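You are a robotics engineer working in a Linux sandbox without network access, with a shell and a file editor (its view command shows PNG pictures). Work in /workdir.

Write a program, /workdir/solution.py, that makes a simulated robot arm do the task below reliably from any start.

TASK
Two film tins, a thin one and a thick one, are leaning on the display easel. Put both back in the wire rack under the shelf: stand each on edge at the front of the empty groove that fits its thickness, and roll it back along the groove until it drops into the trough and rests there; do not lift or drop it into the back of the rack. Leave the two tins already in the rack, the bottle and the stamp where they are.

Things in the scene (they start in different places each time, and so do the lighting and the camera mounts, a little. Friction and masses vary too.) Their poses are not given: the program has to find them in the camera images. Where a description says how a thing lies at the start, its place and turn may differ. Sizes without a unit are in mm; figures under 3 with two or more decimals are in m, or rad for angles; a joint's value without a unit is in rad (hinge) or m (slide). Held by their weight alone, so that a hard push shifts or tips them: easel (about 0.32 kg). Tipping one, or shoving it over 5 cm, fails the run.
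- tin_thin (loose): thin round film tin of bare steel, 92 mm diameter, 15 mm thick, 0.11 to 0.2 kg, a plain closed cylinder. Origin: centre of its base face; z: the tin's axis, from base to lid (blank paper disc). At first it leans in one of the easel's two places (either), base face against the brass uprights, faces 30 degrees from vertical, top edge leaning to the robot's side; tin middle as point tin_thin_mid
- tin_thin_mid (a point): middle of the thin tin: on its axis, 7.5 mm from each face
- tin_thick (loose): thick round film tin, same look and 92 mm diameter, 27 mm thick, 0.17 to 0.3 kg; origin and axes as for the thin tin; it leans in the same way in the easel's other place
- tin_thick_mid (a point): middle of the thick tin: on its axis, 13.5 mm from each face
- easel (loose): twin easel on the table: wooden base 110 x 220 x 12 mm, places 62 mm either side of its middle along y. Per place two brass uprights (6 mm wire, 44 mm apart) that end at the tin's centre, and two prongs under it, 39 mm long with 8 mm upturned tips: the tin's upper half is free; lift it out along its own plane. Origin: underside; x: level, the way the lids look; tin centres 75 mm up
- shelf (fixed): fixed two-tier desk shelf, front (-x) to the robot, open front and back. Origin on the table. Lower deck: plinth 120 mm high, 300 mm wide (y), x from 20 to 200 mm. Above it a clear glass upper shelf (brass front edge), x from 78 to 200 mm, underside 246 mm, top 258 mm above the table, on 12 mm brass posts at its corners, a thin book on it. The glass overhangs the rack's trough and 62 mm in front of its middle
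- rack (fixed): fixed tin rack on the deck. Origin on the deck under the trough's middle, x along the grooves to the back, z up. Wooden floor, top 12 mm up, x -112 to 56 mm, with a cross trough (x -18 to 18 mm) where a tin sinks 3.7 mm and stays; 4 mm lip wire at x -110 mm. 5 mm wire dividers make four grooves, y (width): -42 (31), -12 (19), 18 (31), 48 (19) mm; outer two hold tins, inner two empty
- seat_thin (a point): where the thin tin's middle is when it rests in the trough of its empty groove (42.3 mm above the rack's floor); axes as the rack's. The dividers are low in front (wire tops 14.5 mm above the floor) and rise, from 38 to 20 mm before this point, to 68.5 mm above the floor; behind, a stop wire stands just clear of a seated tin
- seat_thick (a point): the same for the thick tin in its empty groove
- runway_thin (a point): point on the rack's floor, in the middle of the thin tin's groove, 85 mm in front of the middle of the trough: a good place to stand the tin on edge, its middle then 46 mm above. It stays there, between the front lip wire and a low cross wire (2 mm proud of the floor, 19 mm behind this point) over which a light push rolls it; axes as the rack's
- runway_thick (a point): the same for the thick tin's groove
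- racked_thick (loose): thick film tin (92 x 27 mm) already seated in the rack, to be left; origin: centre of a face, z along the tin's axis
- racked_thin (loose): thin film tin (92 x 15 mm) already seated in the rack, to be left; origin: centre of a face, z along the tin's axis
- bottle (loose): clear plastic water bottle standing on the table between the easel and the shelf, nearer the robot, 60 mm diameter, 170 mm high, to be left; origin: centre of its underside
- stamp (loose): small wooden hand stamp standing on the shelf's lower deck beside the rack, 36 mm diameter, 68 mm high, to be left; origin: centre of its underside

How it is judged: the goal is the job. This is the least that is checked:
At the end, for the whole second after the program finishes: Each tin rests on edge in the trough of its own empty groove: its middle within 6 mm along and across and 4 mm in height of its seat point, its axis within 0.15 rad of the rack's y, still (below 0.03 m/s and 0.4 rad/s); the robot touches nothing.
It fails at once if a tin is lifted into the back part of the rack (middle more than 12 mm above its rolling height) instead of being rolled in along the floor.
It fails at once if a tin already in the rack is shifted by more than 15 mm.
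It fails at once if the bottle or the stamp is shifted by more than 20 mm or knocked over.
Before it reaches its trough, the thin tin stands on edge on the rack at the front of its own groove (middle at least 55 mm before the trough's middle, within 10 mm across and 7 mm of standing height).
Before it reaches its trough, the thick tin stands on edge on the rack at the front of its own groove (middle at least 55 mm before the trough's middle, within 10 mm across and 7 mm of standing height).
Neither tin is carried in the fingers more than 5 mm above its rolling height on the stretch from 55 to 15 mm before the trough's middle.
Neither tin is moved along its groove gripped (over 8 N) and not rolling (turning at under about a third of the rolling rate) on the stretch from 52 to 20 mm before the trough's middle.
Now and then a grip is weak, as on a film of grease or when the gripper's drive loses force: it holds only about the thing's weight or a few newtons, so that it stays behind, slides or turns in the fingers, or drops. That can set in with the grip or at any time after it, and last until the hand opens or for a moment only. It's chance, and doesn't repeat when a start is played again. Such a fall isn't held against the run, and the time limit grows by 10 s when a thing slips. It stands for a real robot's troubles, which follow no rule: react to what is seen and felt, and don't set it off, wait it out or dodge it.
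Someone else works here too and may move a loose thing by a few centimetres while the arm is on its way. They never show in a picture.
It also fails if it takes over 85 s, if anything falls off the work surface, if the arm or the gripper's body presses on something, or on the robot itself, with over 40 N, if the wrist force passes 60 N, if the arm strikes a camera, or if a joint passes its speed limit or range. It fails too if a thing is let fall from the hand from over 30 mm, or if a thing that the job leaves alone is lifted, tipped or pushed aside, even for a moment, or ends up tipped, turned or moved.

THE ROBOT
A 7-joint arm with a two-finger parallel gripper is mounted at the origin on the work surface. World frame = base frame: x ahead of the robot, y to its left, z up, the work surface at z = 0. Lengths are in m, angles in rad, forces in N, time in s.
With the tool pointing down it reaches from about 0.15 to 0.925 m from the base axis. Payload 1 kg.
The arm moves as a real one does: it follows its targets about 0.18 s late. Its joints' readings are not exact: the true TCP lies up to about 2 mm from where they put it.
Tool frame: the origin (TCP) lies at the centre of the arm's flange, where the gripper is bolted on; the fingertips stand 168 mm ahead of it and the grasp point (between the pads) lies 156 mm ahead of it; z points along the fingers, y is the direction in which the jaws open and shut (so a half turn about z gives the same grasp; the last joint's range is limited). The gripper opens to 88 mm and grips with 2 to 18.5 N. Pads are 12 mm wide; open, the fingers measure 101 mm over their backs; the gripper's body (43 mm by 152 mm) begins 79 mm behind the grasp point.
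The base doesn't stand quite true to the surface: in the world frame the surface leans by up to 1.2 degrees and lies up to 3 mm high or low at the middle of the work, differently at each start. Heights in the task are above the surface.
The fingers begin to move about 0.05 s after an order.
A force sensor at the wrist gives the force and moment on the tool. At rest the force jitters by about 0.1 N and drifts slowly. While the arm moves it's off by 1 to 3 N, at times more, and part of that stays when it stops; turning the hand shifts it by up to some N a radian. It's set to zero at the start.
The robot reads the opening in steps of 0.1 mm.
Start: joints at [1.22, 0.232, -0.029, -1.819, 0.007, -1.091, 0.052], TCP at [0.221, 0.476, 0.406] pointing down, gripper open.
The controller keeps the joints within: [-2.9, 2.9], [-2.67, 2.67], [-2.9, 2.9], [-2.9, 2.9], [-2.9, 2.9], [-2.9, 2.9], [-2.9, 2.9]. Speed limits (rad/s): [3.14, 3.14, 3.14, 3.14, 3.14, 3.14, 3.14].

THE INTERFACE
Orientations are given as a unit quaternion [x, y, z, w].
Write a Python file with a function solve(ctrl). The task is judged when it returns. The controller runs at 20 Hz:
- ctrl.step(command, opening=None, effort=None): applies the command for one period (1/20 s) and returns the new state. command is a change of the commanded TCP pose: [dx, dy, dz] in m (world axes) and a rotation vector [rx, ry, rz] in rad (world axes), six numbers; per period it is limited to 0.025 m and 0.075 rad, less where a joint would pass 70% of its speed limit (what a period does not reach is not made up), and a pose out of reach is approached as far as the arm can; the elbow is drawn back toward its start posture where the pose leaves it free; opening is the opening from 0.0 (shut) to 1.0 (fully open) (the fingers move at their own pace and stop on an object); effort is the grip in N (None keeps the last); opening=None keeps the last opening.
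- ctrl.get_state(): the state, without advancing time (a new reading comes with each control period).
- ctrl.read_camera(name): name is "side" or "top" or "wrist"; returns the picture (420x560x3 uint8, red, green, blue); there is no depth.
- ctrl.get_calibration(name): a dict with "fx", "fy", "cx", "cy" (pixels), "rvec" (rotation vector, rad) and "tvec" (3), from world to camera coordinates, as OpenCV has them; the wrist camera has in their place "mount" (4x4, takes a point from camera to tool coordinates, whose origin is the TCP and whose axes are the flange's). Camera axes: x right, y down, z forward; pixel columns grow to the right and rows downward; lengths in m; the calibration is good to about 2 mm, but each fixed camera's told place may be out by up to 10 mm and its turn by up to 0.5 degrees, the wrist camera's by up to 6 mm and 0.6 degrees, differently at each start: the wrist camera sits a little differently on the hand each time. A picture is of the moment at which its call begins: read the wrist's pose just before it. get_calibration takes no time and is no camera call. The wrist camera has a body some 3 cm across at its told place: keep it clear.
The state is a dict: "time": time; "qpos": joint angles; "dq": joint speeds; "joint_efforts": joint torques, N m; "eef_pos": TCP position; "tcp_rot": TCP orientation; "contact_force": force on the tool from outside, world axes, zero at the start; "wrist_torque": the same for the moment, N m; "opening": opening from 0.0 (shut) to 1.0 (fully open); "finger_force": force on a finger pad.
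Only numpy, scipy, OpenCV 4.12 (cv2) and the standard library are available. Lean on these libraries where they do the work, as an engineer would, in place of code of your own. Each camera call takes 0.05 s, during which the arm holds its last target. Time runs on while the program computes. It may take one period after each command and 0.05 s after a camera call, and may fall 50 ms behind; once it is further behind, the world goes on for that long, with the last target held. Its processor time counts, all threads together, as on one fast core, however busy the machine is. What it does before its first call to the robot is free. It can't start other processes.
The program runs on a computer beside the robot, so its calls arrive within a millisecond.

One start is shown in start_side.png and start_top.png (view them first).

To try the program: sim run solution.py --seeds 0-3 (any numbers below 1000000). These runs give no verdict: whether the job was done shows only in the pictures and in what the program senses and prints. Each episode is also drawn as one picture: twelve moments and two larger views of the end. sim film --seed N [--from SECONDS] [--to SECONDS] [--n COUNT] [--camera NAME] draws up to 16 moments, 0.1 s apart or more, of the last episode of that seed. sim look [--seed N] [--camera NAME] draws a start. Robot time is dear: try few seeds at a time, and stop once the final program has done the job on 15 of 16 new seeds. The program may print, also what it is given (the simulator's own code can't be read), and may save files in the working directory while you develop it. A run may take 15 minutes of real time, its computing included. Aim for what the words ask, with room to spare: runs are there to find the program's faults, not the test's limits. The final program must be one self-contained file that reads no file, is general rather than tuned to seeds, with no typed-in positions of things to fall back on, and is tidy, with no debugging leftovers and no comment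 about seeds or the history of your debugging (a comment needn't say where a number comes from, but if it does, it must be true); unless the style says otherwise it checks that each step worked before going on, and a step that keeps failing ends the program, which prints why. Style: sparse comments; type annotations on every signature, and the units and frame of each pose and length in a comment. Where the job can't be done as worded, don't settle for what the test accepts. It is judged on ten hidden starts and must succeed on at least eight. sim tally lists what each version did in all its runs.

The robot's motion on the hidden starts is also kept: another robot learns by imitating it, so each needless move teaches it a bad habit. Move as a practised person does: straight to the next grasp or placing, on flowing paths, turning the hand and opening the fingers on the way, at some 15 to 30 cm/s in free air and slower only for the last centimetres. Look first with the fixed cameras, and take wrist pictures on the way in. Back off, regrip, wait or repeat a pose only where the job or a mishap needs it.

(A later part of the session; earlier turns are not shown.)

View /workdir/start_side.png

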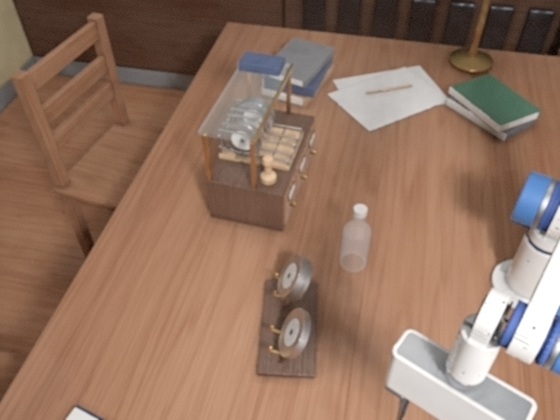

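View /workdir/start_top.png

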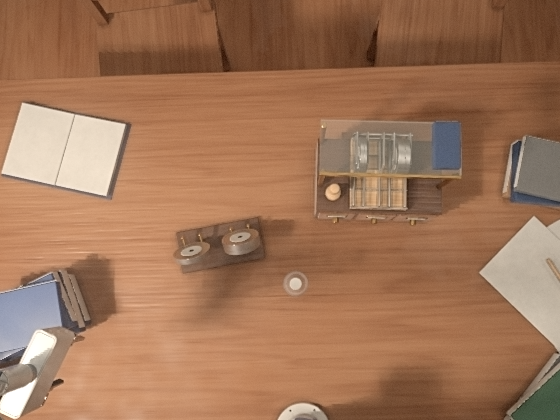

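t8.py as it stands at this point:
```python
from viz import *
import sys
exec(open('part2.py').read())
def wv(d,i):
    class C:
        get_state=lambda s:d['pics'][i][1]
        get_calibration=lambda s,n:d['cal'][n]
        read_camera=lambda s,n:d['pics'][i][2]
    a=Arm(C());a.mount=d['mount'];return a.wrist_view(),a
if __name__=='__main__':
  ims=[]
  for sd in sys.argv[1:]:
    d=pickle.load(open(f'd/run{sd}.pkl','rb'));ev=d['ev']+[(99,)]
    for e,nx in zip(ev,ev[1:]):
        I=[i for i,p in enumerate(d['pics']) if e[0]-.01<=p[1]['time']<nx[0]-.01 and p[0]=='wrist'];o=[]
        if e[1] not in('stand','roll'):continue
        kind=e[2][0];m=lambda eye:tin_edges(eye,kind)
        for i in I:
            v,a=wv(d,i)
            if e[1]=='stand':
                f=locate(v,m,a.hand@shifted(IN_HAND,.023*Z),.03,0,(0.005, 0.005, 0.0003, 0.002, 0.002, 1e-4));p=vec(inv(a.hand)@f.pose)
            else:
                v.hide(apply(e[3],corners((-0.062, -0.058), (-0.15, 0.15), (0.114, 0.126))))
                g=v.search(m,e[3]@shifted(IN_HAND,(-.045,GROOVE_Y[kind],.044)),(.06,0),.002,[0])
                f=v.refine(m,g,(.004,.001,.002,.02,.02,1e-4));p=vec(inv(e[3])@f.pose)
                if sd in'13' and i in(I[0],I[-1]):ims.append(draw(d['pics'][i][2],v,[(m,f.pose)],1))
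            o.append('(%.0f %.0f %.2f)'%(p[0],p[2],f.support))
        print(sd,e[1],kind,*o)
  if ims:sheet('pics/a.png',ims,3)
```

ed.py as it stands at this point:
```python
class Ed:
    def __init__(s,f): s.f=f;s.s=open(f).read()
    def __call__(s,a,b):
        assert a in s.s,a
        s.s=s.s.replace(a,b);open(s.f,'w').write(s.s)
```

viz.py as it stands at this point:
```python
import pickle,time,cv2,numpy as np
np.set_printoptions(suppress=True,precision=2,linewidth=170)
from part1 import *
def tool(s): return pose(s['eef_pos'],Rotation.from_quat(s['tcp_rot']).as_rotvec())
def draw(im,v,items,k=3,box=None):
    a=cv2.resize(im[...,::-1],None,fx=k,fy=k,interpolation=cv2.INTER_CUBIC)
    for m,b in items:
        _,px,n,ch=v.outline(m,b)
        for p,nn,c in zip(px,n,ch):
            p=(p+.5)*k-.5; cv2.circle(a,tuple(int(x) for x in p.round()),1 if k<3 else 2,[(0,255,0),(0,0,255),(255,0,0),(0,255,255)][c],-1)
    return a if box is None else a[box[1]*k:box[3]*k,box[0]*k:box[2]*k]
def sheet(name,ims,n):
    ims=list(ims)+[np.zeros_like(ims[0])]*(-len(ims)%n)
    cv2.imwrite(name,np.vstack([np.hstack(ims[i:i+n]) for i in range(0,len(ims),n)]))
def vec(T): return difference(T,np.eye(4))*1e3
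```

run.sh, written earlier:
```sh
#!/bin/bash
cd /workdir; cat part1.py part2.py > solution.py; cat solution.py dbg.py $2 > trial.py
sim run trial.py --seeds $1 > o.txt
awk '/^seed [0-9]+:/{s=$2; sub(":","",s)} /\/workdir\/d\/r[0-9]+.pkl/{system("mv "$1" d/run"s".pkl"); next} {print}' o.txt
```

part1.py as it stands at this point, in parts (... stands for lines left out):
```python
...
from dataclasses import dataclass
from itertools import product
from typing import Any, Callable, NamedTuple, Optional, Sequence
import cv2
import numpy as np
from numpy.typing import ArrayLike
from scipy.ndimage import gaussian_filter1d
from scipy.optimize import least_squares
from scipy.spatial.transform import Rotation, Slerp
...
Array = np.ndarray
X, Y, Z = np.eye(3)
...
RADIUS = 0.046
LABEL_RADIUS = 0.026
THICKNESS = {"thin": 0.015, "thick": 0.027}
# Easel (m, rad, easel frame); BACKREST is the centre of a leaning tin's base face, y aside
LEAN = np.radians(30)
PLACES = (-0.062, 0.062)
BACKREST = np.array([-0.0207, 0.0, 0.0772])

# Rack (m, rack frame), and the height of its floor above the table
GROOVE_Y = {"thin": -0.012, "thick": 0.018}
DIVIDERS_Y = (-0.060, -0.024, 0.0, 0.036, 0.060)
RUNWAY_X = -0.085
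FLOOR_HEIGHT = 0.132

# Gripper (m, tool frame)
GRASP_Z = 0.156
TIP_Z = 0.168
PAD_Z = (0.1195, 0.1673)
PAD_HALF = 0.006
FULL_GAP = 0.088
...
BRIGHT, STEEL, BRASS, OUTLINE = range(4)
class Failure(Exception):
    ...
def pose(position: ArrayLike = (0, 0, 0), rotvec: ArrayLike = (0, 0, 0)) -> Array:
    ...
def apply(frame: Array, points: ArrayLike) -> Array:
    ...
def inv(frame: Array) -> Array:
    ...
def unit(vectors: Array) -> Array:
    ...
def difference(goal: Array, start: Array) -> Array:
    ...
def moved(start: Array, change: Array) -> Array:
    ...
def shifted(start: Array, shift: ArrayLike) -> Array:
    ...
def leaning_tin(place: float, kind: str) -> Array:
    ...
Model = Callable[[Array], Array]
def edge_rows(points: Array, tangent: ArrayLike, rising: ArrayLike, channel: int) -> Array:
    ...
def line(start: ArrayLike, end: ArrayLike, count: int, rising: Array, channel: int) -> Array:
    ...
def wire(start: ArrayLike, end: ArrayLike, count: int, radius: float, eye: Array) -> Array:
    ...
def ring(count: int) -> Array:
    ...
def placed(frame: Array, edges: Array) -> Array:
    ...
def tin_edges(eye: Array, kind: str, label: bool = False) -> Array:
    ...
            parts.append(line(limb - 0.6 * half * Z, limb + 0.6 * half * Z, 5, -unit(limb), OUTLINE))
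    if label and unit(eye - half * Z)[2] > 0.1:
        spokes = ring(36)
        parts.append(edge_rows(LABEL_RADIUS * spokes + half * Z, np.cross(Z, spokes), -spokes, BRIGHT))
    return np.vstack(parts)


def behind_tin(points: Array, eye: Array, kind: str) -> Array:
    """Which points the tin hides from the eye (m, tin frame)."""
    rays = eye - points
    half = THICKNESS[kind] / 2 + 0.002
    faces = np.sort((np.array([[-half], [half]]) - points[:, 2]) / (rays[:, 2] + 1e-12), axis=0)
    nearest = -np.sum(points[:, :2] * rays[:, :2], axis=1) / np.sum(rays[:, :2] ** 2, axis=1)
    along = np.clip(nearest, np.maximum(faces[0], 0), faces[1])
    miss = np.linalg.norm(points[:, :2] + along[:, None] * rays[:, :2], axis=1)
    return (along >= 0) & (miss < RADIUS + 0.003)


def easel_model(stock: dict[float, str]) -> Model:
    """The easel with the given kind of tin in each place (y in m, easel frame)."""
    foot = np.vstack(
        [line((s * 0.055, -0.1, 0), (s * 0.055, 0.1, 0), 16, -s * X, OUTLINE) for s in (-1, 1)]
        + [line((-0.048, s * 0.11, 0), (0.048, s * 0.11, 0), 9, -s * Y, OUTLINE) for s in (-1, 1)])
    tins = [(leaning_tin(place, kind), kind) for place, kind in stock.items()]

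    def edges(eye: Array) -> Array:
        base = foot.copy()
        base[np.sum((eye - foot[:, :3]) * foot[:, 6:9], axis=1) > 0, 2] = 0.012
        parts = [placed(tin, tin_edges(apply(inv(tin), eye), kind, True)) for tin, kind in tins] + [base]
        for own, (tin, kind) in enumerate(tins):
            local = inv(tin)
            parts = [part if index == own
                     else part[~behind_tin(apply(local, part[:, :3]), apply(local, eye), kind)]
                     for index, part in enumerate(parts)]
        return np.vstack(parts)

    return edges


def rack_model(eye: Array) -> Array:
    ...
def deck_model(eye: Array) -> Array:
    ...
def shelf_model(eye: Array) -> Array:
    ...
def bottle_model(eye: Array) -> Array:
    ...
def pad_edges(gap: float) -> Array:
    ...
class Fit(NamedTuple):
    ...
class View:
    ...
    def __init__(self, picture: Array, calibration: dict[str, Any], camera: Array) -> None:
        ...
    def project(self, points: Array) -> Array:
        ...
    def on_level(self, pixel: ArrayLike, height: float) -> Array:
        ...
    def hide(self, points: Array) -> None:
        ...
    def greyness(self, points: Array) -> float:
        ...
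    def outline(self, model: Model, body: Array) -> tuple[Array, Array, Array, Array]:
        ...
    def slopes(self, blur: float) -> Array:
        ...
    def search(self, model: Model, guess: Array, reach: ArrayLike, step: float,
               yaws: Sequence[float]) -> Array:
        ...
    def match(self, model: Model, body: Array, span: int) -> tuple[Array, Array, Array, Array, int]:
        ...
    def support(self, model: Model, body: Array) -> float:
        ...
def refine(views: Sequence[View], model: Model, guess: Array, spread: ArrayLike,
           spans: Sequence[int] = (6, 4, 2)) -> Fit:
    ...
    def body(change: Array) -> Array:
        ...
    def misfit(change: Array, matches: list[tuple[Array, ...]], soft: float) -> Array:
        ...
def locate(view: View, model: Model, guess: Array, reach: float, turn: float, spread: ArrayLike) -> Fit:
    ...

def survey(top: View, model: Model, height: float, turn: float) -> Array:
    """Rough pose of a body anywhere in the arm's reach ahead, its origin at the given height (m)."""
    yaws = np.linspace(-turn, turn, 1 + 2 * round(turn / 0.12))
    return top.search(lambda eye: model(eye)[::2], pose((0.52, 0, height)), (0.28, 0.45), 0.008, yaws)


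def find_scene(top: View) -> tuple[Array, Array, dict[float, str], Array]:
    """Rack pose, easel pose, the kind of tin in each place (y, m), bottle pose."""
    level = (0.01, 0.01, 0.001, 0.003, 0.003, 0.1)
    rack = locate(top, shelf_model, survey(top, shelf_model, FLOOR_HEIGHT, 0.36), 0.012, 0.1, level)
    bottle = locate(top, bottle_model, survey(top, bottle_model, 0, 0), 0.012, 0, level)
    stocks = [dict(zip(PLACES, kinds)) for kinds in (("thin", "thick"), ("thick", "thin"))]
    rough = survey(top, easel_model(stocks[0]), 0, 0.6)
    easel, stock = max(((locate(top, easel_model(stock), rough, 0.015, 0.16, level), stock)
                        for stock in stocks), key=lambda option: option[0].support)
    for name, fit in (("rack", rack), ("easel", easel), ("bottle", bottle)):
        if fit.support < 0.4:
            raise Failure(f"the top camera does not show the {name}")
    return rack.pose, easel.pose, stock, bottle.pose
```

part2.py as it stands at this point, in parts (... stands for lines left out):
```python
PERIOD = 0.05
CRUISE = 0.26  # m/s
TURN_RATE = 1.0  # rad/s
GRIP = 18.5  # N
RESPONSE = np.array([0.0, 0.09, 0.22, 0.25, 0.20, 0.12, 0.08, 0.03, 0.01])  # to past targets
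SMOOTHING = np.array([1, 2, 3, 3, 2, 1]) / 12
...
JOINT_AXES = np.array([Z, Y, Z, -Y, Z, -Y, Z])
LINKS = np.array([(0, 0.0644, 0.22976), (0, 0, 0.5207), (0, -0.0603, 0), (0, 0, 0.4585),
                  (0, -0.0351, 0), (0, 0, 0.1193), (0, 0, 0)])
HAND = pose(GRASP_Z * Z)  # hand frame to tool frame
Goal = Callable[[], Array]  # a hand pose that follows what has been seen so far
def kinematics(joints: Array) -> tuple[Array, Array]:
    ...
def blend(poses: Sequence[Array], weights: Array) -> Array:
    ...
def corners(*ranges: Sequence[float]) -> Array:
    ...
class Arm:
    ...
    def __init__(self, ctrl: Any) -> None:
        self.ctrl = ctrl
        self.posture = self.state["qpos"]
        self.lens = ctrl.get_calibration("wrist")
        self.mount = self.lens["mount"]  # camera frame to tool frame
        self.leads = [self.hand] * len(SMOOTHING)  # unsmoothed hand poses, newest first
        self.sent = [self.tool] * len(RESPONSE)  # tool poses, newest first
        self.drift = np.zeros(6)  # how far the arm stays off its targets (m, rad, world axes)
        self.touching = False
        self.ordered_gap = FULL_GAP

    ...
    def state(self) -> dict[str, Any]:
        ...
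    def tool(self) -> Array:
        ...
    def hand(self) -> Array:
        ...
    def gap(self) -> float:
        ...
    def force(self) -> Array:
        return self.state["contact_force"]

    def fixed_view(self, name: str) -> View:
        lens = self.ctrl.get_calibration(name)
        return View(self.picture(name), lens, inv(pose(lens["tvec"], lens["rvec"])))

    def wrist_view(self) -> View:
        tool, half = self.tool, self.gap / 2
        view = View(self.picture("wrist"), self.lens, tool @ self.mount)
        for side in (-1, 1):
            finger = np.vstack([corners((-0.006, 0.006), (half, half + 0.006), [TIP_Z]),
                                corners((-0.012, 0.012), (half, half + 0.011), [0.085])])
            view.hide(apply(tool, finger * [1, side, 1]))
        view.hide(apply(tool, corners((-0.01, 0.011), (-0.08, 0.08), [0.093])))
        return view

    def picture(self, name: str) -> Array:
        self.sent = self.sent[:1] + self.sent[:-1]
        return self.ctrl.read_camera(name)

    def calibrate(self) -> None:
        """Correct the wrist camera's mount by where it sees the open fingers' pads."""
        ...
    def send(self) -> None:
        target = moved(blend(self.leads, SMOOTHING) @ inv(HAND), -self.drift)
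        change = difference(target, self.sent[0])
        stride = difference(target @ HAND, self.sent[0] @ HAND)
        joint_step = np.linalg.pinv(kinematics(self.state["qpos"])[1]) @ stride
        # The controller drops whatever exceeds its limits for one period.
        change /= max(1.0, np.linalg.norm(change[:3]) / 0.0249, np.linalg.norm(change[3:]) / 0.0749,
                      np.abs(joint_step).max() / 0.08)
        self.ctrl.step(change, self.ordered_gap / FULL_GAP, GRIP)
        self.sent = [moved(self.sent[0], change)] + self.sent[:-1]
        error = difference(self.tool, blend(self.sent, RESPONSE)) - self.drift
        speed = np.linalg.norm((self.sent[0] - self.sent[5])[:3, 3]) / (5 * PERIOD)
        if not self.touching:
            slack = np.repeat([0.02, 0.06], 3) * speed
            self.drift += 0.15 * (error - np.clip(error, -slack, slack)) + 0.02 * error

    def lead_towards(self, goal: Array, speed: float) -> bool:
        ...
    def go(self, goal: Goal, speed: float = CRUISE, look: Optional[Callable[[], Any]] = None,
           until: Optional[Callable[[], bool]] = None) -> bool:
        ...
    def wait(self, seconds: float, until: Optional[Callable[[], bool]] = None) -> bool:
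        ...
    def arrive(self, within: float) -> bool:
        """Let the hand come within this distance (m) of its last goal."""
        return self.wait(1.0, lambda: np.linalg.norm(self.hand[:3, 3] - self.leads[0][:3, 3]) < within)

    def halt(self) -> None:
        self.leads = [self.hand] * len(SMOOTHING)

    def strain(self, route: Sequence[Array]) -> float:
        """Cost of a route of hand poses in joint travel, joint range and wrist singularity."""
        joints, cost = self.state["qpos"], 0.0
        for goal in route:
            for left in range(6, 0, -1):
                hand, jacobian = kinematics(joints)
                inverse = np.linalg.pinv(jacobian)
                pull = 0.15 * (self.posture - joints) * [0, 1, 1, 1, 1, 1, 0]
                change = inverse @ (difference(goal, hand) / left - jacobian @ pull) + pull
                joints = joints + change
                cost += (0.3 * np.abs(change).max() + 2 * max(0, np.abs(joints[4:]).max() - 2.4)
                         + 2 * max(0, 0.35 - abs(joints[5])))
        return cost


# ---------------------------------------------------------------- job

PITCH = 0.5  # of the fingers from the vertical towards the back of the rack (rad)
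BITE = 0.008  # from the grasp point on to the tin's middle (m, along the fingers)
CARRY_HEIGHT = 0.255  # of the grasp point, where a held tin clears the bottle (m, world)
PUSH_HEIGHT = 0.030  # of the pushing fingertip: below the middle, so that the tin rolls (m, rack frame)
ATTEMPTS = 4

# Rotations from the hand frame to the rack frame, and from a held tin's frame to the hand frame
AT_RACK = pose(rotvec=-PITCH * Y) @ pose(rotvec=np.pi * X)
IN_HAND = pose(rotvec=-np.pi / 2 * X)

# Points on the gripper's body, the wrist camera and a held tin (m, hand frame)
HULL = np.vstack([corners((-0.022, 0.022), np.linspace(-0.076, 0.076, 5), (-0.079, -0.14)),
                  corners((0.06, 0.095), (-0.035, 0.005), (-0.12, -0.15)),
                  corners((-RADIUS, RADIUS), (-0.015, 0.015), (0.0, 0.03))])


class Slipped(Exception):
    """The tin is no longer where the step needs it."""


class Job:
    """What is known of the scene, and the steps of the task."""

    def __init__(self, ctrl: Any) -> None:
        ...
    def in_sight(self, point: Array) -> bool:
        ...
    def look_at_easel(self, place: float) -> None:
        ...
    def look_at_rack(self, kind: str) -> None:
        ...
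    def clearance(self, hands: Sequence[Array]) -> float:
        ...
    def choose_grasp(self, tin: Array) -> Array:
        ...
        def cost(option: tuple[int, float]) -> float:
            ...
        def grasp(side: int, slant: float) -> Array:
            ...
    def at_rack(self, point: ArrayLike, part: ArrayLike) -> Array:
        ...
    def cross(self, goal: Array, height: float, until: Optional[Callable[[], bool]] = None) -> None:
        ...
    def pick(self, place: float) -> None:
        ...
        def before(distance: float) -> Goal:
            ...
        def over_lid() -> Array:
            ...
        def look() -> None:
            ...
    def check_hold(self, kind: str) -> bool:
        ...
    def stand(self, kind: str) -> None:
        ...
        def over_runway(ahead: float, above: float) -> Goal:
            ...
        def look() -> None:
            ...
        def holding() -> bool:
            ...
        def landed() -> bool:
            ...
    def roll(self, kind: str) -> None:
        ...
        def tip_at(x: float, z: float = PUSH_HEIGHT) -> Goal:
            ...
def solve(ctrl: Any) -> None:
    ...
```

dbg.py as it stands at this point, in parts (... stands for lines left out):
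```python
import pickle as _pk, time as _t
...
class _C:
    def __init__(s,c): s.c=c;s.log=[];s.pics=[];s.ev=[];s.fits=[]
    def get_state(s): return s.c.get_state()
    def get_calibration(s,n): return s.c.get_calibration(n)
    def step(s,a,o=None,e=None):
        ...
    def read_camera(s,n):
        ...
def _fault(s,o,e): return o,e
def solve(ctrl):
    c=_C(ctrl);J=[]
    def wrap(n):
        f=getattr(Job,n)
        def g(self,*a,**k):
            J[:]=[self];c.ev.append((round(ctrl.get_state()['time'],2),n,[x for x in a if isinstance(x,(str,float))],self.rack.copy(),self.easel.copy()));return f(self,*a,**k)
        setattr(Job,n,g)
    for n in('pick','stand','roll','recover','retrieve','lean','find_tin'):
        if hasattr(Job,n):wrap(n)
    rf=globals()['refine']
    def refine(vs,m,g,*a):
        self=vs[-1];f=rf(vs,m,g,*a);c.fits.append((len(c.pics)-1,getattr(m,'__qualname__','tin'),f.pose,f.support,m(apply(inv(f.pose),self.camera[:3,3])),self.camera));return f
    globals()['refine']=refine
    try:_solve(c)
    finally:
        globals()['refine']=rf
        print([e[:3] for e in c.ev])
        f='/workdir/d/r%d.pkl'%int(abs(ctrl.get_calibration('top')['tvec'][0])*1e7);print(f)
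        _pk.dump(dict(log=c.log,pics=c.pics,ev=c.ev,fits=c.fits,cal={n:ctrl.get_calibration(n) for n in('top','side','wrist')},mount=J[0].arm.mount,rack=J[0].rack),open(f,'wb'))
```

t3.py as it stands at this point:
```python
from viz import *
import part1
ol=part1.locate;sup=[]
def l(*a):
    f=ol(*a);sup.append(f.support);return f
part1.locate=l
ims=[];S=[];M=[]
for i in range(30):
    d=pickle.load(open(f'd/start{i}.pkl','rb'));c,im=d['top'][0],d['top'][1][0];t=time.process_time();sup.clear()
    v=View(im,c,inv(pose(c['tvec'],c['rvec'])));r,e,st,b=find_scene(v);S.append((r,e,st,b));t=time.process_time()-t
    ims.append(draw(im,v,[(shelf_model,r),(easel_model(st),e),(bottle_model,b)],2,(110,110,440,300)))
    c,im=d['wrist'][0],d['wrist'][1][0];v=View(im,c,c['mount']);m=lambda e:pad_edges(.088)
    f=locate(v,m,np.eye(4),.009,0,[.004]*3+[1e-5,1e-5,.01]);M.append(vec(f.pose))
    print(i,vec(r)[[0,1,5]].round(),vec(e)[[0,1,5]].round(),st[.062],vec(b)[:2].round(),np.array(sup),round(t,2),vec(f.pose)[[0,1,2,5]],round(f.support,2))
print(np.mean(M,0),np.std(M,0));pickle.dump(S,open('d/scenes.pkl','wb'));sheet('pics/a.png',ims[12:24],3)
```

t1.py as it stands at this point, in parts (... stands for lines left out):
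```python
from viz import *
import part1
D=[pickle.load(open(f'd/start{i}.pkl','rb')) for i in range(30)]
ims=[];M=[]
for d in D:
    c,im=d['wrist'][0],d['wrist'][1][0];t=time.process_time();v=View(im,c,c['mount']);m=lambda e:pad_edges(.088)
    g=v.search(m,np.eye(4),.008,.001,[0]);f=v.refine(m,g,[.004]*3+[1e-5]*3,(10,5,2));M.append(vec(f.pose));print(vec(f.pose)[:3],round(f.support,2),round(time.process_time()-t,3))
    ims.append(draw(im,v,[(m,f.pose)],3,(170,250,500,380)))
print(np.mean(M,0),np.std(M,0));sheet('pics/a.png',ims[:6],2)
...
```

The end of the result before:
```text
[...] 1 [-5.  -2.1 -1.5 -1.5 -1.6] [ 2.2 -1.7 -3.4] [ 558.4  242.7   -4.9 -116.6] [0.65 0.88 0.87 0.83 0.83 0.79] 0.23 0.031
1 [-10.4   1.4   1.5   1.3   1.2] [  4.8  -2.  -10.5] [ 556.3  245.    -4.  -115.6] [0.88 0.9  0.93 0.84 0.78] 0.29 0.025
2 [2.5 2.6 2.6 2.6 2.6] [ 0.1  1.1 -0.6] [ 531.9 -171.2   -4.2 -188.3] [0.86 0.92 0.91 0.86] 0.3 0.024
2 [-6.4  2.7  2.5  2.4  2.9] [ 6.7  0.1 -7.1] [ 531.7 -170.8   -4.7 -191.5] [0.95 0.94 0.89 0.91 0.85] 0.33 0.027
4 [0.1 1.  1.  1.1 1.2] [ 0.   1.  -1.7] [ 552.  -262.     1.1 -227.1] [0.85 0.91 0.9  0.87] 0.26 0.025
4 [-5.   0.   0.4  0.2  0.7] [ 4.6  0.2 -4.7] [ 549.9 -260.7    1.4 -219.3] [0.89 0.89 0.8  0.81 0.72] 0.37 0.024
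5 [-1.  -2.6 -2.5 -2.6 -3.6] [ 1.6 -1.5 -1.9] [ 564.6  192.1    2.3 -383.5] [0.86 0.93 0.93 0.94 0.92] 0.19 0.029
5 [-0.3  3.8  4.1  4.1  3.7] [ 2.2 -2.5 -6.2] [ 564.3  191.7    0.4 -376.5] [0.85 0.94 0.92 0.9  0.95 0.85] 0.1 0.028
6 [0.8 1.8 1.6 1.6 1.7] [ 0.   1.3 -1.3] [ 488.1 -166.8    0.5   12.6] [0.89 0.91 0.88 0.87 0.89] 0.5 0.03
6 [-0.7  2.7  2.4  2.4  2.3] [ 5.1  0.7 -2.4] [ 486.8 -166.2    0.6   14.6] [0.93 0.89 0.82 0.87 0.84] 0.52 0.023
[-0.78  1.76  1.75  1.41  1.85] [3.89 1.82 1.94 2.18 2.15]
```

```bash
cd /workdir; cat > t12.py <<'E'
from t8 import *
ims=[]
for sd in(3,7,8,9,10,11):
    d=pickle.load(open(f'd/run{sd}.pkl','rb'));ev=d['ev']
    for j in(1,4):
        kind=ev[j][2][0];m=lambda eye:tin_edges(eye,kind,False);o=[]
        I=[i for i,p in enumerate(d['pics']) if ev[j][0]-1<p[1]['time']<ev[j][0]+2.2 and p[1]['finger_force']>5]
        for i in I:
            v=View(d['pics'][i][2],d['cal']['wrist'],inv(HAND)@d['mount'])
            f=locate(v,m,shifted(IN_HAND,.023*Z),.03,0,(0.005, 0.005, 0.0003, 0.002, 0.002, 1e-4));p=vec(f.pose);o.append('(%.0f %.0f %.2f)'%(p[0],p[2],f.support))
            if i==I[2]:ims.append(draw(d['pics'][i][2],v,[(m,f.pose)],2,(250,160,410,420)))
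        print(sd,kind,*o)
sheet('pics/a.png',ims,6)
E
python3 t12.py
```

View /workdir/pics/a.png

```text
3 thin (1 12 0.78) (3 6 0.70) (1 13 0.63) (2 12 0.67) (1 13 0.67) (2 11 0.76) (2 12 0.83) (2 15 0.89) (2 13 0.89) (1 18 0.78) (2 14 0.74)
3 thick (-2 15 0.89) (-2 14 0.89) (-1 14 0.85) (-1 13 0.91) (-2 13 0.85) (-2 15 0.80) (-2 14 0.89) (-1 15 0.85) (-1 16 0.80) (-1 14 0.89) (-1 14 0.80)
7 thin (7 6 0.74) (10 6 0.59) (7 1 0.85) (7 1 0.78) (7 1 0.80) (7 2 0.83) (7 0 0.74) (7 0 0.83) (7 0 0.85) (2 30 0.63) (17 16 0.61) (-2 44 0.63)
7 thick (-0 7 0.93) (-0 7 0.98) (-0 8 1.00) (-0 8 1.00) (-0 8 0.98) (-0 7 0.96) (-0 8 0.96) (0 7 0.87) (-0 8 0.89) (0 9 0.89)
8 thin (-6 12 0.67) (-2 8 0.87) (1 6 0.89) (1 7 0.80) (1 6 0.85) (0 8 0.80) (2 7 0.72) (2 7 0.78) (1 8 0.78) (-3 10 0.87) (27 -1 0.61) (1 8 0.89)
8 thick (-30 39 0.59) (-14 23 0.61) (-1 10 0.74) (-0 10 0.78) (0 10 0.83) (-1 12 0.80) (-1 11 0.85) (-1 11 0.83) (-1 11 0.87) (-0 11 0.93)
9 thick (1 15 0.74) (1 14 0.72) (1 14 0.74) (1 15 0.78) (1 15 0.74) (1 14 0.78) (1 14 0.83) (1 15 0.76) (1 15 0.74) (2 14 0.87)
9 thin (-1 6 0.80) (-1 6 0.65) (3 10 0.78) (3 11 0.87) (3 12 0.89) (3 12 0.83) (3 12 0.76) (4 11 0.61) (4 10 0.74) (3 12 0.61) (23 55 0.67) (4 10 0.72)
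10 thick (-5 8 0.80) (-1 6 0.89) (1 5 0.66) (1 5 0.82) (0 5 0.84) (-15 29 0.57) (1 4 0.79) (-7 12 0.61) (3 12 0.67) (6 8 0.62) (21 13 0.68)
10 thin (-4 11 0.63) (-7 15 0.72) (-7 14 0.63) (-4 13 0.83) (-5 13 0.80) (-14 31 0.54) (-0 8 0.78) (-4 12 0.72) (-4 11 0.74) (27 15 0.52)
11 thick (-3 11 0.67) (0 10 0.72) (1 10 0.78) (0 10 0.83) (1 10 0.93) (0 11 0.89) (1 10 0.91) (-2 12 0.63) (-0 11 0.91) (1 17 0.61) (0 10 0.89)
11 thin (-5 13 0.59) (-3 13 0.74) (-4 13 0.74) (-1 11 0.65) (-2 12 0.61) (-19 41 0.50) (-0 9 0.74) (1 10 0.80) (-7 42 0.70) (-3 24 0.63)
```

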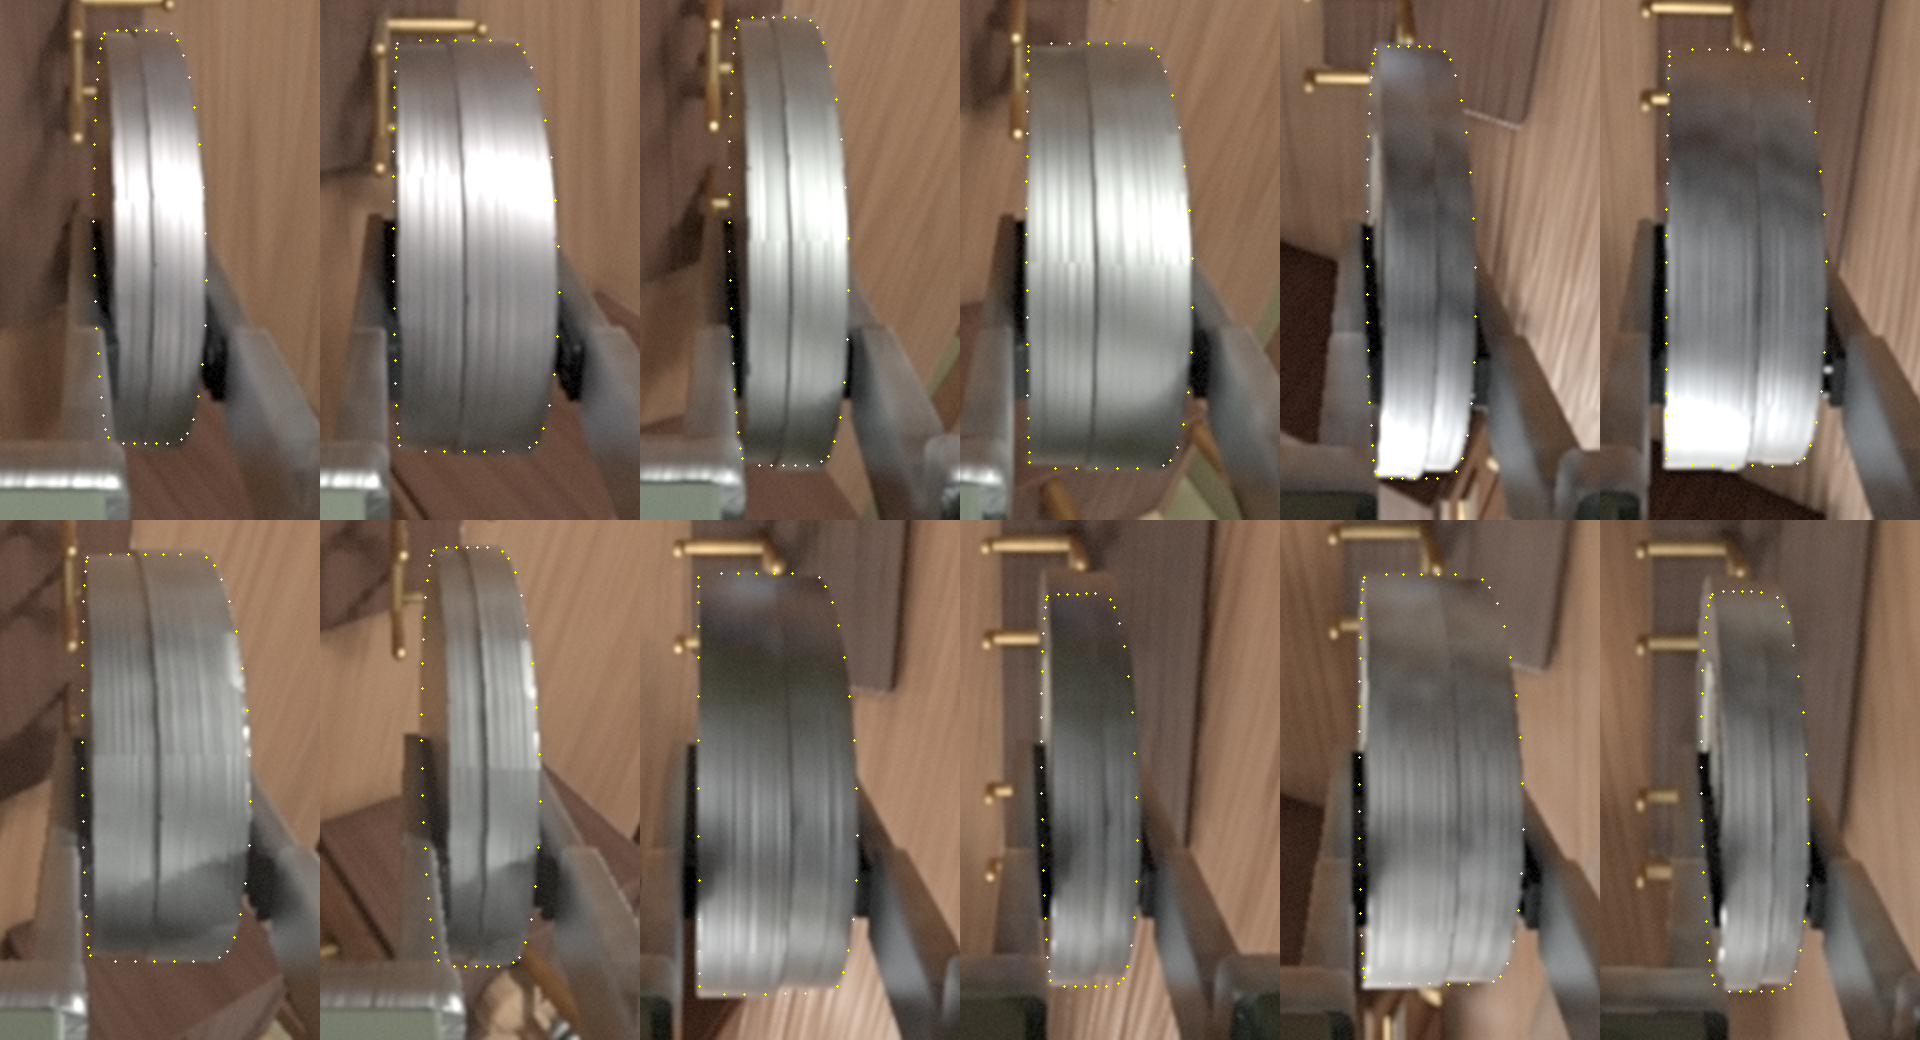

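```bash
cd /workdir; python3 - <<'E'
from ed import Ed
rep=Ed('part1.py')
rep('''def easel_model(stock: dict[float, str]) -> Model:
    """The easel with the given kind of tin in each place (y in m, easel frame)."""''','''def easel_model(stock: dict[str, Array]) -> Model:
    """The easel with each kind of tin at its pose in the easel frame."""''')
rep("[(leaning_tin(place, kind), kind) for place, kind in stock.items()]","[(tin, kind) for kind, tin in stock.items()]")
rep('''dict[float, str], Array]:
    """Rack pose, easel pose, the kind of tin in each place (y, m), bottle pose."""''','''dict[str, Array], Array]:
    """Poses of the rack, the easel, the tins (easel frame) and the bottle."""''')
rep('''[dict(zip(PLACES, kinds)) for kinds in (("thin", "thick"), ("thick", "thin"))]''','''[{kind: leaning_tin(place, kind) for kind, place in zip(THICKNESS, places)}
              for places in (PLACES, PLACES[::-1])]''')
rep("fit.support < 0.4","fit.support < 0.5")
rep("key=lambda option: option[0].support)","key=lambda option: option[0].support)")
rep('''def behind_tin''','''def tin_model(kind: str, label: bool = False) -> Model:
    return lambda eye: tin_edges(eye, kind, label)


def behind_tin''')
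s=open('part2.py').read();s=s[:s.index("class Slipped")]
s+='''class Mishap(Exception):
    """A tin is not where a step needs it."""


class Job:
    """What is known of the scene, and the steps of the task."""

    def __init__(self, ctrl: Any) -> None:
        self.arm = Arm(ctrl)
        self.rack, self.easel, self.stock, self.bottle = find_scene(self.arm.fixed_view("top"))
        self.arm.calibrate()
        self.homes = dict(self.stock)  # tin poses, easel frame
        self.easel_views: list[View] = []
        self.easel_seen = False
        self.rack_seen = False
        self.held = BITE * Z  # middle of the held tin (m, hand frame)

    # -------- looking

    def in_sight(self, point: Array) -> bool:
        """Whether a world point (m) is near and well inside the wrist picture."""
        x, y, z = apply(inv(self.arm.tool @ self.arm.mount), point)
        return z < 0.45 and abs(x) < 0.55 * z and abs(y) < 0.45 * z

    def look_at_easel(self, kind: str) -> None:
        """Fit the easel to the last few pictures, or to the newest alone if it has been moved."""
        useful = self.in_sight(apply(self.easel, self.homes[kind][:3, 3]))
        view = self.arm.wrist_view()
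        if not useful:
            return
        model, spread = easel_model(self.stock), (0.005, 0.005, 0.003, 5e-4, 5e-4, 0.03)
        views = self.easel_views[-4:] + [view]
        fit = refine(views, model, self.easel, spread, (5, 2))
        if fit.support < 0.75 or len(views) == 1:
            afresh = locate(view, model, self.easel, 0.06, 0.24, spread)
            if afresh.support > fit.support + 0.1:
                fit, views = afresh, [view]
        self.easel_seen = fit.support > 0.6
        if self.easel_seen:
            self.easel, self.easel_views = fit.pose, views

    def look_while_carrying(self, kind: str) -> None:
        """Follow the tin in the fingers and, once it is in sight, the rack."""
        hand, useful = self.arm.hand, self.in_sight(apply(self.rack, RUNWAY_X * X))
        view = self.arm.wrist_view(hide_fingers=False)
        model, spread = tin_model(kind), (0.005, 0.005, 3e-4, 0.002, 0.002, 1e-4)
        fit = locate(view, model, hand @ shifted(IN_HAND, (BITE + 0.02) * Z), 0.03, 0, spread)
        if fit.support > max(0.73, view.support(model, hand @ shifted(IN_HAND, self.held)) + 0.2):
            self.held = apply(inv(hand), fit.pose[:3, 3]) * [1, 0, 1]
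        if useful:
            self.arm.hide_fingers(view)
            body = np.vstack([RADIUS * ring(16) + side * THICKNESS[kind] / 2 * Z for side in (-1, 1)])
            view.hide(apply(hand @ shifted(IN_HAND, self.held), body))
            self.fit_rack(view)

    def fit_rack(self, view: View) -> None:
        guess = self.rack
        if not self.rack_seen:
            guess = view.search(shelf_model, guess, 0.03, 0.003, (-0.03, 0, 0.03))
            guess = view.search(rack_model, guess, 0.008, 0.001, (-0.02, 0, 0.02))
        view.hide(apply(guess, BRASS_EDGE))
        deck = refine([view], deck_model, view.search(deck_model, guess, (0, 0.03), 0.002, [0]),
                      (1e-5, 0.005, 0.005, 1e-5, 1e-5, 0.01))
        if deck.support > 0.65:
            guess = shifted(guess, (deck.pose[2, 3] - guess[2, 3]) * Z)
        fit = refine([view], rack_model, guess, (0.003, 0.003, 2e-4, 0.002, 0.001, 0.015))
        if fit.support > (0.65 if self.rack_seen else 0.8):
            self.rack, self.rack_seen = fit.pose, True

    def rim_greyness(self, view: View, x: float, y: float) -> float:
        """Greyness where the upper rim of a tin standing at x, y (m, rack frame) would show."""
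        view.hide(apply(self.rack, BRASS_EDGE))
        rim = [(x + RADIUS * np.sin(angle), y, RADIUS * (0.96 + np.cos(angle)))
               for angle in np.linspace(-0.7, 0.3, 15)]
        return view.greyness(apply(self.rack, rim))

    def on_runway(self, view: View, kind: str) -> bool:
        wood = view.greyness(apply(self.rack, corners(np.linspace(-0.1, -0.072, 6), RACKED_Y, [0])))
        return self.rim_greyness(view, RUNWAY_X, GROOVE_Y[kind]) > wood + 0.33

    def seated(self, view: View, kind: str) -> bool:
        steel = min(self.rim_greyness(view, 0, y) for y in RACKED_Y)
        return self.rim_greyness(view, 0, GROOVE_Y[kind]) > steel - 0.05

    def check_hold(self, kind: str) -> bool:
        if abs(self.arm.gap - THICKNESS[kind]) > 0.005:
            raise Mishap(f"the {kind} tin is not in the fingers")
        return False

    # -------- planning

    def clearance(self, hands: Sequence[Array]) -> float:
        """Least distance (m) from the hand, in any of these poses, to the bottle or the shelf."""
        points = np.vstack([apply(hand, HULL) for hand in hands])
        near = apply(inv(self.bottle), points)
        bottle = np.maximum(np.hypot(near[:, 0], near[:, 1]) - 0.03, near[:, 2] - 0.17)
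        shelf = np.abs(apply(inv(self.rack), points) + 0.03 * X) - [0.09, 0.16, 0.145]
        return min(bottle.min(), shelf.max(axis=1).min())

    def choose_grasp(self, tin: Array) -> Array:
        """Hand pose in the frame of a leaning tin: the camera's side and a sideways slant."""
        def grasp(side: int, slant: float) -> Array:
            return (pose(rotvec=slant * Z) @ pose(rotvec=np.pi / 2 * Y)
                    @ pose(-BITE * Z, side * np.pi / 2 * Z))

        def cost(option: tuple[int, float]) -> float:
            route = [tin @ grasp(*option) @ pose(-back * Z) for back in (0.16, 0.12, 0.08, 0.04, 0)]
            return (self.arm.strain(route[::4]) + 1.5 * abs(option[1])
                    + 100 * max(0, 0.055 - self.clearance(route)))

        return grasp(*min(product((-1, 1), (0, -0.15, 0.15, -0.3, 0.3)), key=cost))

    def at_rack(self, point: ArrayLike, part: ArrayLike) -> Array:
        """Hand pose that brings part (m, hand frame) to point (m, rack frame)."""
        return self.rack @ shifted(AT_RACK, point) @ pose(-np.asarray(part))

    def waypoint(self, goal: Array, height: float) -> Array:
        """Hand pose most of the way to a goal, at this height (m, world), in front of the shelf."""
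        start = self.arm.leads[0]
        via = moved(start, 0.7 * difference(goal, start))
        via[2, 3] = height
        return shifted(via, -max(0, apply(inv(self.rack), via[:3, 3])[0] + 0.15) * self.rack[:3, 0])

    # -------- steps

    def reach(self, kind: str) -> Array:
        """Bring the open fingers around the tin on the easel; returns that hand pose."""
        arm, tin = self.arm, self.stock[kind]
        grasp = tin @ self.choose_grasp(self.easel @ tin)  # easel frame

        def before(distance: float) -> Goal:
            return lambda: self.easel @ grasp @ pose(-distance * Z)

        def over_lid() -> Array:
            return self.easel @ moved(grasp, np.r_[0.01 * X, 0.8 * LEAN * Y]) @ pose(-0.135 * Z)

        def look() -> None:
            self.look_at_easel(kind)

        def astray() -> bool:
            return not self.easel_seen or np.linalg.norm((before(0)() - aim)[:3, 3]) > 0.01

        self.easel_views, self.easel_seen = [], False
        arm.ordered_gap = THICKNESS[kind] + 0.03
        if np.linalg.norm((over_lid() - arm.leads[0])[:3, 3]) > 0.12:
            via = self.waypoint(over_lid(), CARRY_HEIGHT - 0.02)
            arm.go(lambda: via)
        for _ in range(ATTEMPTS):
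            arm.go(over_lid, look=look)
            if not self.easel_seen:
                arm.arrive(0.02)
                look()
            aim = before(0)()
            if not (arm.go(before(0.07), 0.17, look, astray) or arm.go(before(0.035), 0.11, look, astray)):
                free = arm.force
                if not arm.go(before(0), 0.10, until=lambda: np.linalg.norm(arm.force - free) > 4):
                    arm.arrive(0.004)
                    return before(0)()
            arm.halt()
            clear = arm.hand @ pose(-0.04 * Z)
            arm.go(lambda: clear, 0.15)
            self.easel_views = []
        raise Failure(f"cannot get the fingers around the {kind} tin")

    def pick(self, kind: str) -> None:
        """Grip the tin by its faces and lift it out of the easel along its own plane."""
        arm = self.arm
        grasp = self.reach(kind)
        arm.grip()
        self.held = BITE * Z
        out = -(self.easel @ self.stock.pop(kind))[:3, 0]
        self.check_hold(kind)
        arm.go(lambda: shifted(grasp, 0.025 * out), 0.12)
        arm.touching = False
        rise = (CARRY_HEIGHT - 0.012 - grasp[2, 3]) / -grasp[2, 2]
        arm.go(lambda: grasp @ pose((BITE - rise) * Z - self.held), CRUISE,
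               lambda: self.look_while_carrying(kind), lambda: self.check_hold(kind))

    def stand(self, kind: str) -> None:
        """Carry the held tin round the glass shelf's edge and stand it on its runway."""
        arm = self.arm

        def over_runway(ahead: float, above: float) -> Goal:
            return lambda: self.at_rack((RUNWAY_X - ahead, GROOVE_Y[kind], RADIUS + above), self.held)

        def look() -> None:
            self.look_while_carrying(kind)

        def holding() -> bool:
            return self.check_hold(kind)

        def landed() -> bool:
            holding()
            return arm.force[2] - free > 2.0

        via = self.waypoint(over_runway(0.06, 0.07)(), CARRY_HEIGHT + 0.01)
        arm.go(lambda: via @ pose(BITE * Z - self.held), CRUISE, look, holding)
        arm.go(over_runway(0.06, 0.07), CRUISE, look, holding)
        previous = np.inf
        for _ in range(ATTEMPTS):
            arm.go(over_runway(0.022, 0.030), 0.12, look, holding)
            arm.go(over_runway(0.009, 0.018), 0.055, look, holding)
            if not self.rack_seen:
                continue
            free = np.median(arm.forces, axis=0)[2]
            if not arm.go(over_runway(0.002, 0.006), 0.05, until=landed):
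                arm.touching = True
                arm.go(over_runway(0.001, -0.016), 0.022, until=landed)
            arm.halt()
            height = apply(inv(self.rack) @ arm.hand, self.held)[2] - RADIUS
            # Too high: on a divider, unless it repeats after fresh aim and the tin has slid down.
            if height < 0.007 or abs(height - previous) < 0.003:
                arm.release(THICKNESS[kind])
                return
            previous, arm.touching = height, False
            self.held = self.held - max(0, height - 0.015) * AT_RACK[2, :3]
        raise Failure(f"cannot stand the {kind} tin in its groove")

    def roll(self, kind: str) -> None:
        """Draw the fingers off the standing tin, shut them and push its rim until it drops."""
        arm = self.arm

        def tip_at(x: float, z: float = PUSH_HEIGHT) -> Goal:
            return lambda: self.at_rack((x, GROOVE_Y[kind], z), (PAD_HALF, 0, TIP_Z - GRASP_Z))

        def jammed() -> bool:
            return np.linalg.norm(arm.force - free) > 10

        for attempt in range(ATTEMPTS):
            arm.go(tip_at(RUNWAY_X - RADIUS - 0.016), 0.17)
            arm.arrive(0.008)
            if attempt == 0 and not self.on_runway(arm.wrist_view(), kind):
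                raise Mishap(f"the {kind} tin does not stand on its runway")
            arm.ordered_gap = 0.0
            arm.wait(0.6, lambda: arm.gap < 0.03)
            free, arm.touching = arm.force, True
            stuck = arm.go(tip_at(-RADIUS - 0.006), 0.075, until=jammed)
            if stuck:
                arm.halt()
            arm.arrive(0.004)
            arm.touching = False
            if not stuck and self.seated(arm.wrist_view(), kind):
                arm.go(tip_at(-0.14, 0.09))
                return
        raise Failure(f"the {kind} tin does not roll into its trough")

    def put_back(self, kind: str) -> None:
        self.pick(kind)
        self.stand(kind)
        self.roll(kind)


def solve(ctrl: Any) -> None:
    try:
        job = Job(ctrl)
        hand = job.arm.hand
        for kind in sorted(job.stock, key=lambda kind: np.linalg.norm((job.easel @ job.stock[kind] - hand)[:3, 3])):
            job.put_back(kind)
        job.arm.arrive(0.002)
        print("Both tins rest in their troughs.")
    except Mishap as failure:
        print(f"Mishap: {failure}", job.arm.state["time"])
        job.arm.halt(); job.arm.wait(3)
    except Failure as failure:
        print(f"Stopped: {failure}")
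'''
open('part2.py','w').write(s)
rep=Ed('part2.py')
s=rep.s
rep(s[s.index("    def wrist_view"):s.index("    def picture")],'''    def wrist_view(self, hide_fingers: bool = True) -> View:
        camera = self.tool @ self.mount
        view = View(self.picture("wrist"), self.lens, camera)
        if hide_fingers:
            self.hide_fingers(view)
        return view

    def hide_fingers(self, view: View) -> None:
        tool, half = view.camera @ inv(self.mount), self.gap / 2
        finger = np.vstack([corners((-PAD_HALF, PAD_HALF), (half, half + 0.006), [TIP_Z]),
                            corners((-0.012, 0.012), (half, half + 0.011), [0.085])])  # m, tool frame
        slides = corners((-0.01, 0.011), (-0.08, 0.08), [0.093])  # m, tool frame
        for part in (finger, finger * [1, -1, 1], slides):
            view.hide(apply(tool, part))

''')
rep('''    def strain''','''    def grip(self) -> None:
        self.touching, self.ordered_gap = True, 0.0
        self.wait(0.8, lambda: self.state["finger_force"] > 0.8 * GRIP)

    def release(self, width: float) -> None:
        """Let go of a thing this wide (m)."""
        self.ordered_gap = min(FULL_GAP, width + 0.02)
        self.wait(0.4, lambda: self.gap > width + 0.008)
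        self.touching = False

    def strain''')
rep("        self.touching = False\n        self.ordered_gap = FULL_GAP\n","        self.forces = [self.force] * 5  # N, world axes, newest first\n        self.touching = False\n        self.ordered_gap = FULL_GAP\n")
rep("        error = difference(self.tool, blend","        self.forces = [self.force] + self.forces[:-1]\n        error = difference(self.tool, blend")
rep("# Points on the gripper's","BRASS_EDGE = corners((-0.062, -0.058), (-0.15, 0.15), (0.114, 0.126))  # m, rack frame\n\n# Points on the gripper's")
rep("ATTEMPTS = 4","ATTEMPTS = 3")
Ed('part1.py')("DIVIDERS_Y =","RACKED_Y = (-0.042, 0.048)\nDIVIDERS_Y =")
rep=Ed('dbg.py')
rep("    rf=globals()","""    rl=Arm.release
    def release(self,w):
        j=J[0];print(' release',(apply(inv(j.rack)@self.hand,j.held)*1e3).round(1),'held',(j.held*1e3).round(),'dF',(self.force-self.forces[-1]).round(1));rl(self,w)
    Arm.release=release
    rf=globals()""")
E
OMP_NUM_THREADS=1 python3 - <<'E'
from viz import *
import part1
S=pickle.load(open('d/scenes.pkl','rb'));ol=part1.locate;sup=[]
def l(*a):
    f=ol(*a);sup.append(f.support);return f
part1.locate=l
for i in range(30):
    d=pickle.load(open(f'd/start{i}.pkl','rb'));c,im=d['top'][0],d['top'][1][0];sup.clear()
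    r,e,st,b=find_scene(View(im,c,inv(pose(c['tvec'],c['rvec']))));print(st[S[i][2][.062]][1,3]>0,np.array(sup),end=' ')
E
sed -i 's/ {print}/ !\/drawn|printed\/{sub(\/\\(forces.*limit\\)\/,""); print}/' run.sh; ./run.sh 12-23
```

```text
True [0.88 1.   0.82 1.  ] True [0.87 0.98 0.94 0.8 ] True [0.87 1.   0.97 0.86] True [0.95 1.   0.8  0.92] True [0.91 1.   0.97 0.8 ] True [0.96 1.   0.82 0.94] True [0.82 1.   0.98 0.84] True [0.95 1.   0.83 0.98] True [0.87 1.   0.83 0.97] True [0.91 1.   0.98 0.86] True [0.88 1.   0.97 0.85] True [0.88 1.   1.   0.87] True [0.83 1.   0.81 0.99] True [0.91 1.   0.8  0.98] True [0.92 1.   0.81 0.97] True [0.88 1.   0.98 0.77] True [0.87 1.   0.82 0.96] True [0.79 1.   0.77 0.88] True [0.91 1.   1.   0.86] True [0.91 1.   0.95 0.78] True [0.87 1.   0.76 0.98] True [0.82 1.   0.87 0.98] True [0.84 1.   0.97 0.79] True [0.8  1.   0.99 0.85] True [0.88 1.   0.85 0.97] True [0.87 1.   0.85 0.99] True [0.87 1.   0.99 0.85] True [0.92 1.   0.65 0.93] True [0.79 1.   0.87 1.  ] True [0.89 1.   1.   0.83] seed 12: ran (23.43 s, 0.43 s of it while the program computed)
  peaks : {'wrist_N': 5.84, 'joint_speed': 0.6}
     release [-85.6 -11.6  48.6] held [ 1. -0.  9.] dF [-2.5  1.1  8.4]
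     release [-84.9  18.4  46. ] held [ 0. -0. 12.] dF [-0.4  0.   3. ]
    Both tins rest in their troughs.
    [(0.47, 'pick', ['thin']), (4.47, 'stand', ['thin']), (8.18, 'roll', ['thin']), (11.07, 'pick', ['thick']), (15.32, 'stand', ['thick']), (18.62, 'roll', ['thick'])]
seed 13: ran (24.57 s, 0.33 s of it while the program computed)
  peaks : {'wrist_N': 11.55, 'joint_speed': 0.55}
     release [-85.7 -11.9  49.4] held [ 4. -0.  2.] dF [-3.5  2.6 14. ]
     release [-85.5  18.6  46.8] held [-1. -0. 10.] dF [-1.2  0.6  6. ]
    Both tins rest in their troughs.
    [(0.42, 'pick', ['thin']), (4.53, 'stand', ['thin']), (8.43, 'roll', ['thin']), (11.32, 'pick', ['thick']), (15.57, 'stand', ['thick']), (19.77, 'roll', ['thick'])]
seed 14: ran (24.17 s, 0.33 s of it while the program computed)
  peaks : {'wrist_N': 4.73, 'joint_speed': 0.55}
     release [-85.9 -12.4  45.4] held [ 0.  0. 12.] dF [-1.2  0.2  4.5]
     release [-84.5  18.7  48.9] held [0. 0. 8.] dF [-2.1  1.4  7.6]
    Both tins rest in their troughs.
    [(0.42, 'pick', ['thin']), (4.42, 'stand', ['thin']), (8.47, 'roll', ['thin']), (11.38, 'pick', ['thick']), (15.93, 'stand', ['thick']), (19.38, 'roll', ['thick'])]
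seed 15: ran (25.77 s, 0.42 s of it while the program computed)
  peaks : {'wrist_N': 5.0, 'joint_speed': 0.49}
     release [-85.   18.3  49.6] held [ 1. -0.  7.] dF [-0.7 -0.3  3.6]
     release [-85.4 -12.2  48.8] held [ 1. -0.  9.] dF [-1.7 -0.4  4.6]
    Both tins rest in their troughs.
    [(0.46, 'pick', ['thick']), (6.36, 'stand', ['thick']), (9.76, 'roll', ['thick']), (12.76, 'pick', ['thin']), (17.41, 'stand', ['thin']), (20.96, 'roll', ['thin'])]
seed 16: ran (26.37 s, 0.42 s of it while the program computed)
  peaks : {'wrist_N': 3.66, 'joint_speed': 0.63}
     release [-85.4 -11.6  48.8] held [ 7. -0. -0.] dF [ 0.2 -0.4  4. ]
     release [-84.9  18.6  46.3] held [4. 0. 1.] dF [-3.   0.2  4.7]
    Both tins rest in their troughs.
    [(0.42, 'pick', ['thin']), (4.38, 'stand', ['thin']), (8.82, 'roll', ['thin']), (11.72, 'pick', ['thick']), (17.88, 'stand', ['thick']), (21.57, 'roll', ['thick'])]
seed 17: ran (26.63 s, 0.48 s of it while the program computed)
  peaks : {'wrist_N': 9.51, 'joint_speed': 0.49}
     release [-84.3 -11.6  47.8] held [0. 0. 8.] dF [-2.3 -0.8  4.8]
     release [-87.3  18.3  43.9] held [-2.  0.  5.] dF [-1.2 -0.1  5.4]
    Both tins rest in their troughs.
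    [(0.42, 'pick', ['thin']), (6.12, 'stand', ['thin']), (10.03, 'roll', ['thin']), (12.97, 'pick', ['thick']), (17.77, 'stand', ['thick']), (21.68, 'roll', ['thick'])]
seed 18: ran (23.73 s, 0.38 s of it while the program computed)
  peaks : {'wrist_N': 4.9, 'joint_speed': 0.56}
     release [-85.1  18.4  47.6] held [0. 0. 8.] dF [-2.3  0.8  5.3]
     release [-85.  -11.7  48.4] held [-1. -0. 11.] dF [-0.6  0.2  4.2]
    Both tins rest in their troughs.
    [(0.43, 'pick', ['thick']), (4.33, 'stand', ['thick']), (8.03, 'roll', ['thick']), (10.98, 'pick', ['thin']), (15.53, 'stand', ['thin']), (18.98, 'roll', ['thin'])]
seed 19: ran (24.22 s, 0.42 s of it while the program computed)
  peaks : {'wrist_N': 7.1, 'joint_speed': 0.49}
     release [-84.6  17.3  48.1] held [0. 0. 8.] dF [-1.2  0.6  7.9]
     release [-84.4 -11.7  46.6] held [-3. -0. 12.] dF [-1.7  1.4  7.7]
    Both tins rest in their troughs.
    [(0.41, 'pick', ['thick']), (4.42, 'stand', ['thick']), (8.42, 'roll', ['thick']), (11.37, 'pick', ['thin']), (15.72, 'stand', ['thin']), (19.42, 'roll', ['thin'])]
seed 20: ran (25.03 s, 0.38 s of it while the program computed)
  peaks : {'wrist_N': 3.36, 'joint_speed': 0.56}
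     release [-86.8 -13.1  46.8] held [ 1. -0. 11.] dF [-2.9 -0.2  5.4]
     release [-85.1  18.6  46.4] held [ 1. -0.  9.] dF [-1.2  0.   3.9]
    Both tins rest in their troughs.
    [(0.42, 'pick', ['thin']), (4.12, 'stand', ['thin']), (9.03, 'roll', ['thin']), (11.93, 'pick', ['thick']), (16.52, 'stand', ['thick']), (20.23, 'roll', ['thick'])]
seed 21: ran (25.52 s, 0.32 s of it while the program computed)
  peaks : {'wrist_N': 8.23, 'joint_speed': 0.5}
     release [-85.  -12.1  47. ] held [0. 0. 8.] dF [0.2 0.2 3.6]
     release [-84.6  18.1  46.1] held [0. 0. 8.] dF [0.  0.  3.5]
    Both tins rest in their troughs.
    [(0.42, 'pick', ['thin']), (6.32, 'stand', ['thin']), (9.77, 'roll', ['thin']), (12.72, 'pick', ['thick']), (17.02, 'stand', ['thick']), (20.72, 'roll', ['thick'])]
seed 22: ran (24.07 s, 0.33 s of it while the program computed)
  peaks : {'wrist_N': 6.38, 'joint_speed': 0.56}
     release [-85.   18.5  48.2] held [0. 0. 8.] dF [-2.1  1.6  8.8]
     release [-84.  -12.1  48.1] held [-0. -0. 10.] dF [-0.7  0.1  5.8]
    Both tins rest in their troughs.
    [(0.42, 'pick', ['thick']), (4.08, 'stand', ['thick']), (7.88, 'roll', ['thick']), (10.82, 'pick', ['thin']), (15.68, 'stand', ['thin']), (19.32, 'roll', ['thin'])]
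seed 23: ran (24.93 s, 0.38 s of it while the program computed)
  peaks : {'wrist_N': 9.27, 'joint_speed': 0.47}
     release [-84.4  18.2  46.5] held [0. 0. 8.] dF [-1.4 -0.4  5.4]
     release [-84.8 -12.2  44.5] held [0. 0. 8.] dF [-1.8  0.3  4.3]
    Both tins rest in their troughs.
    [(0.48, 'pick', ['thick']), (5.93, 'stand', ['thick']), (9.38, 'roll', ['thick']), (12.38, 'pick', ['thin']), (16.73, 'stand', ['thin']), (20.18, 'roll', ['thin'])]
12 run
```

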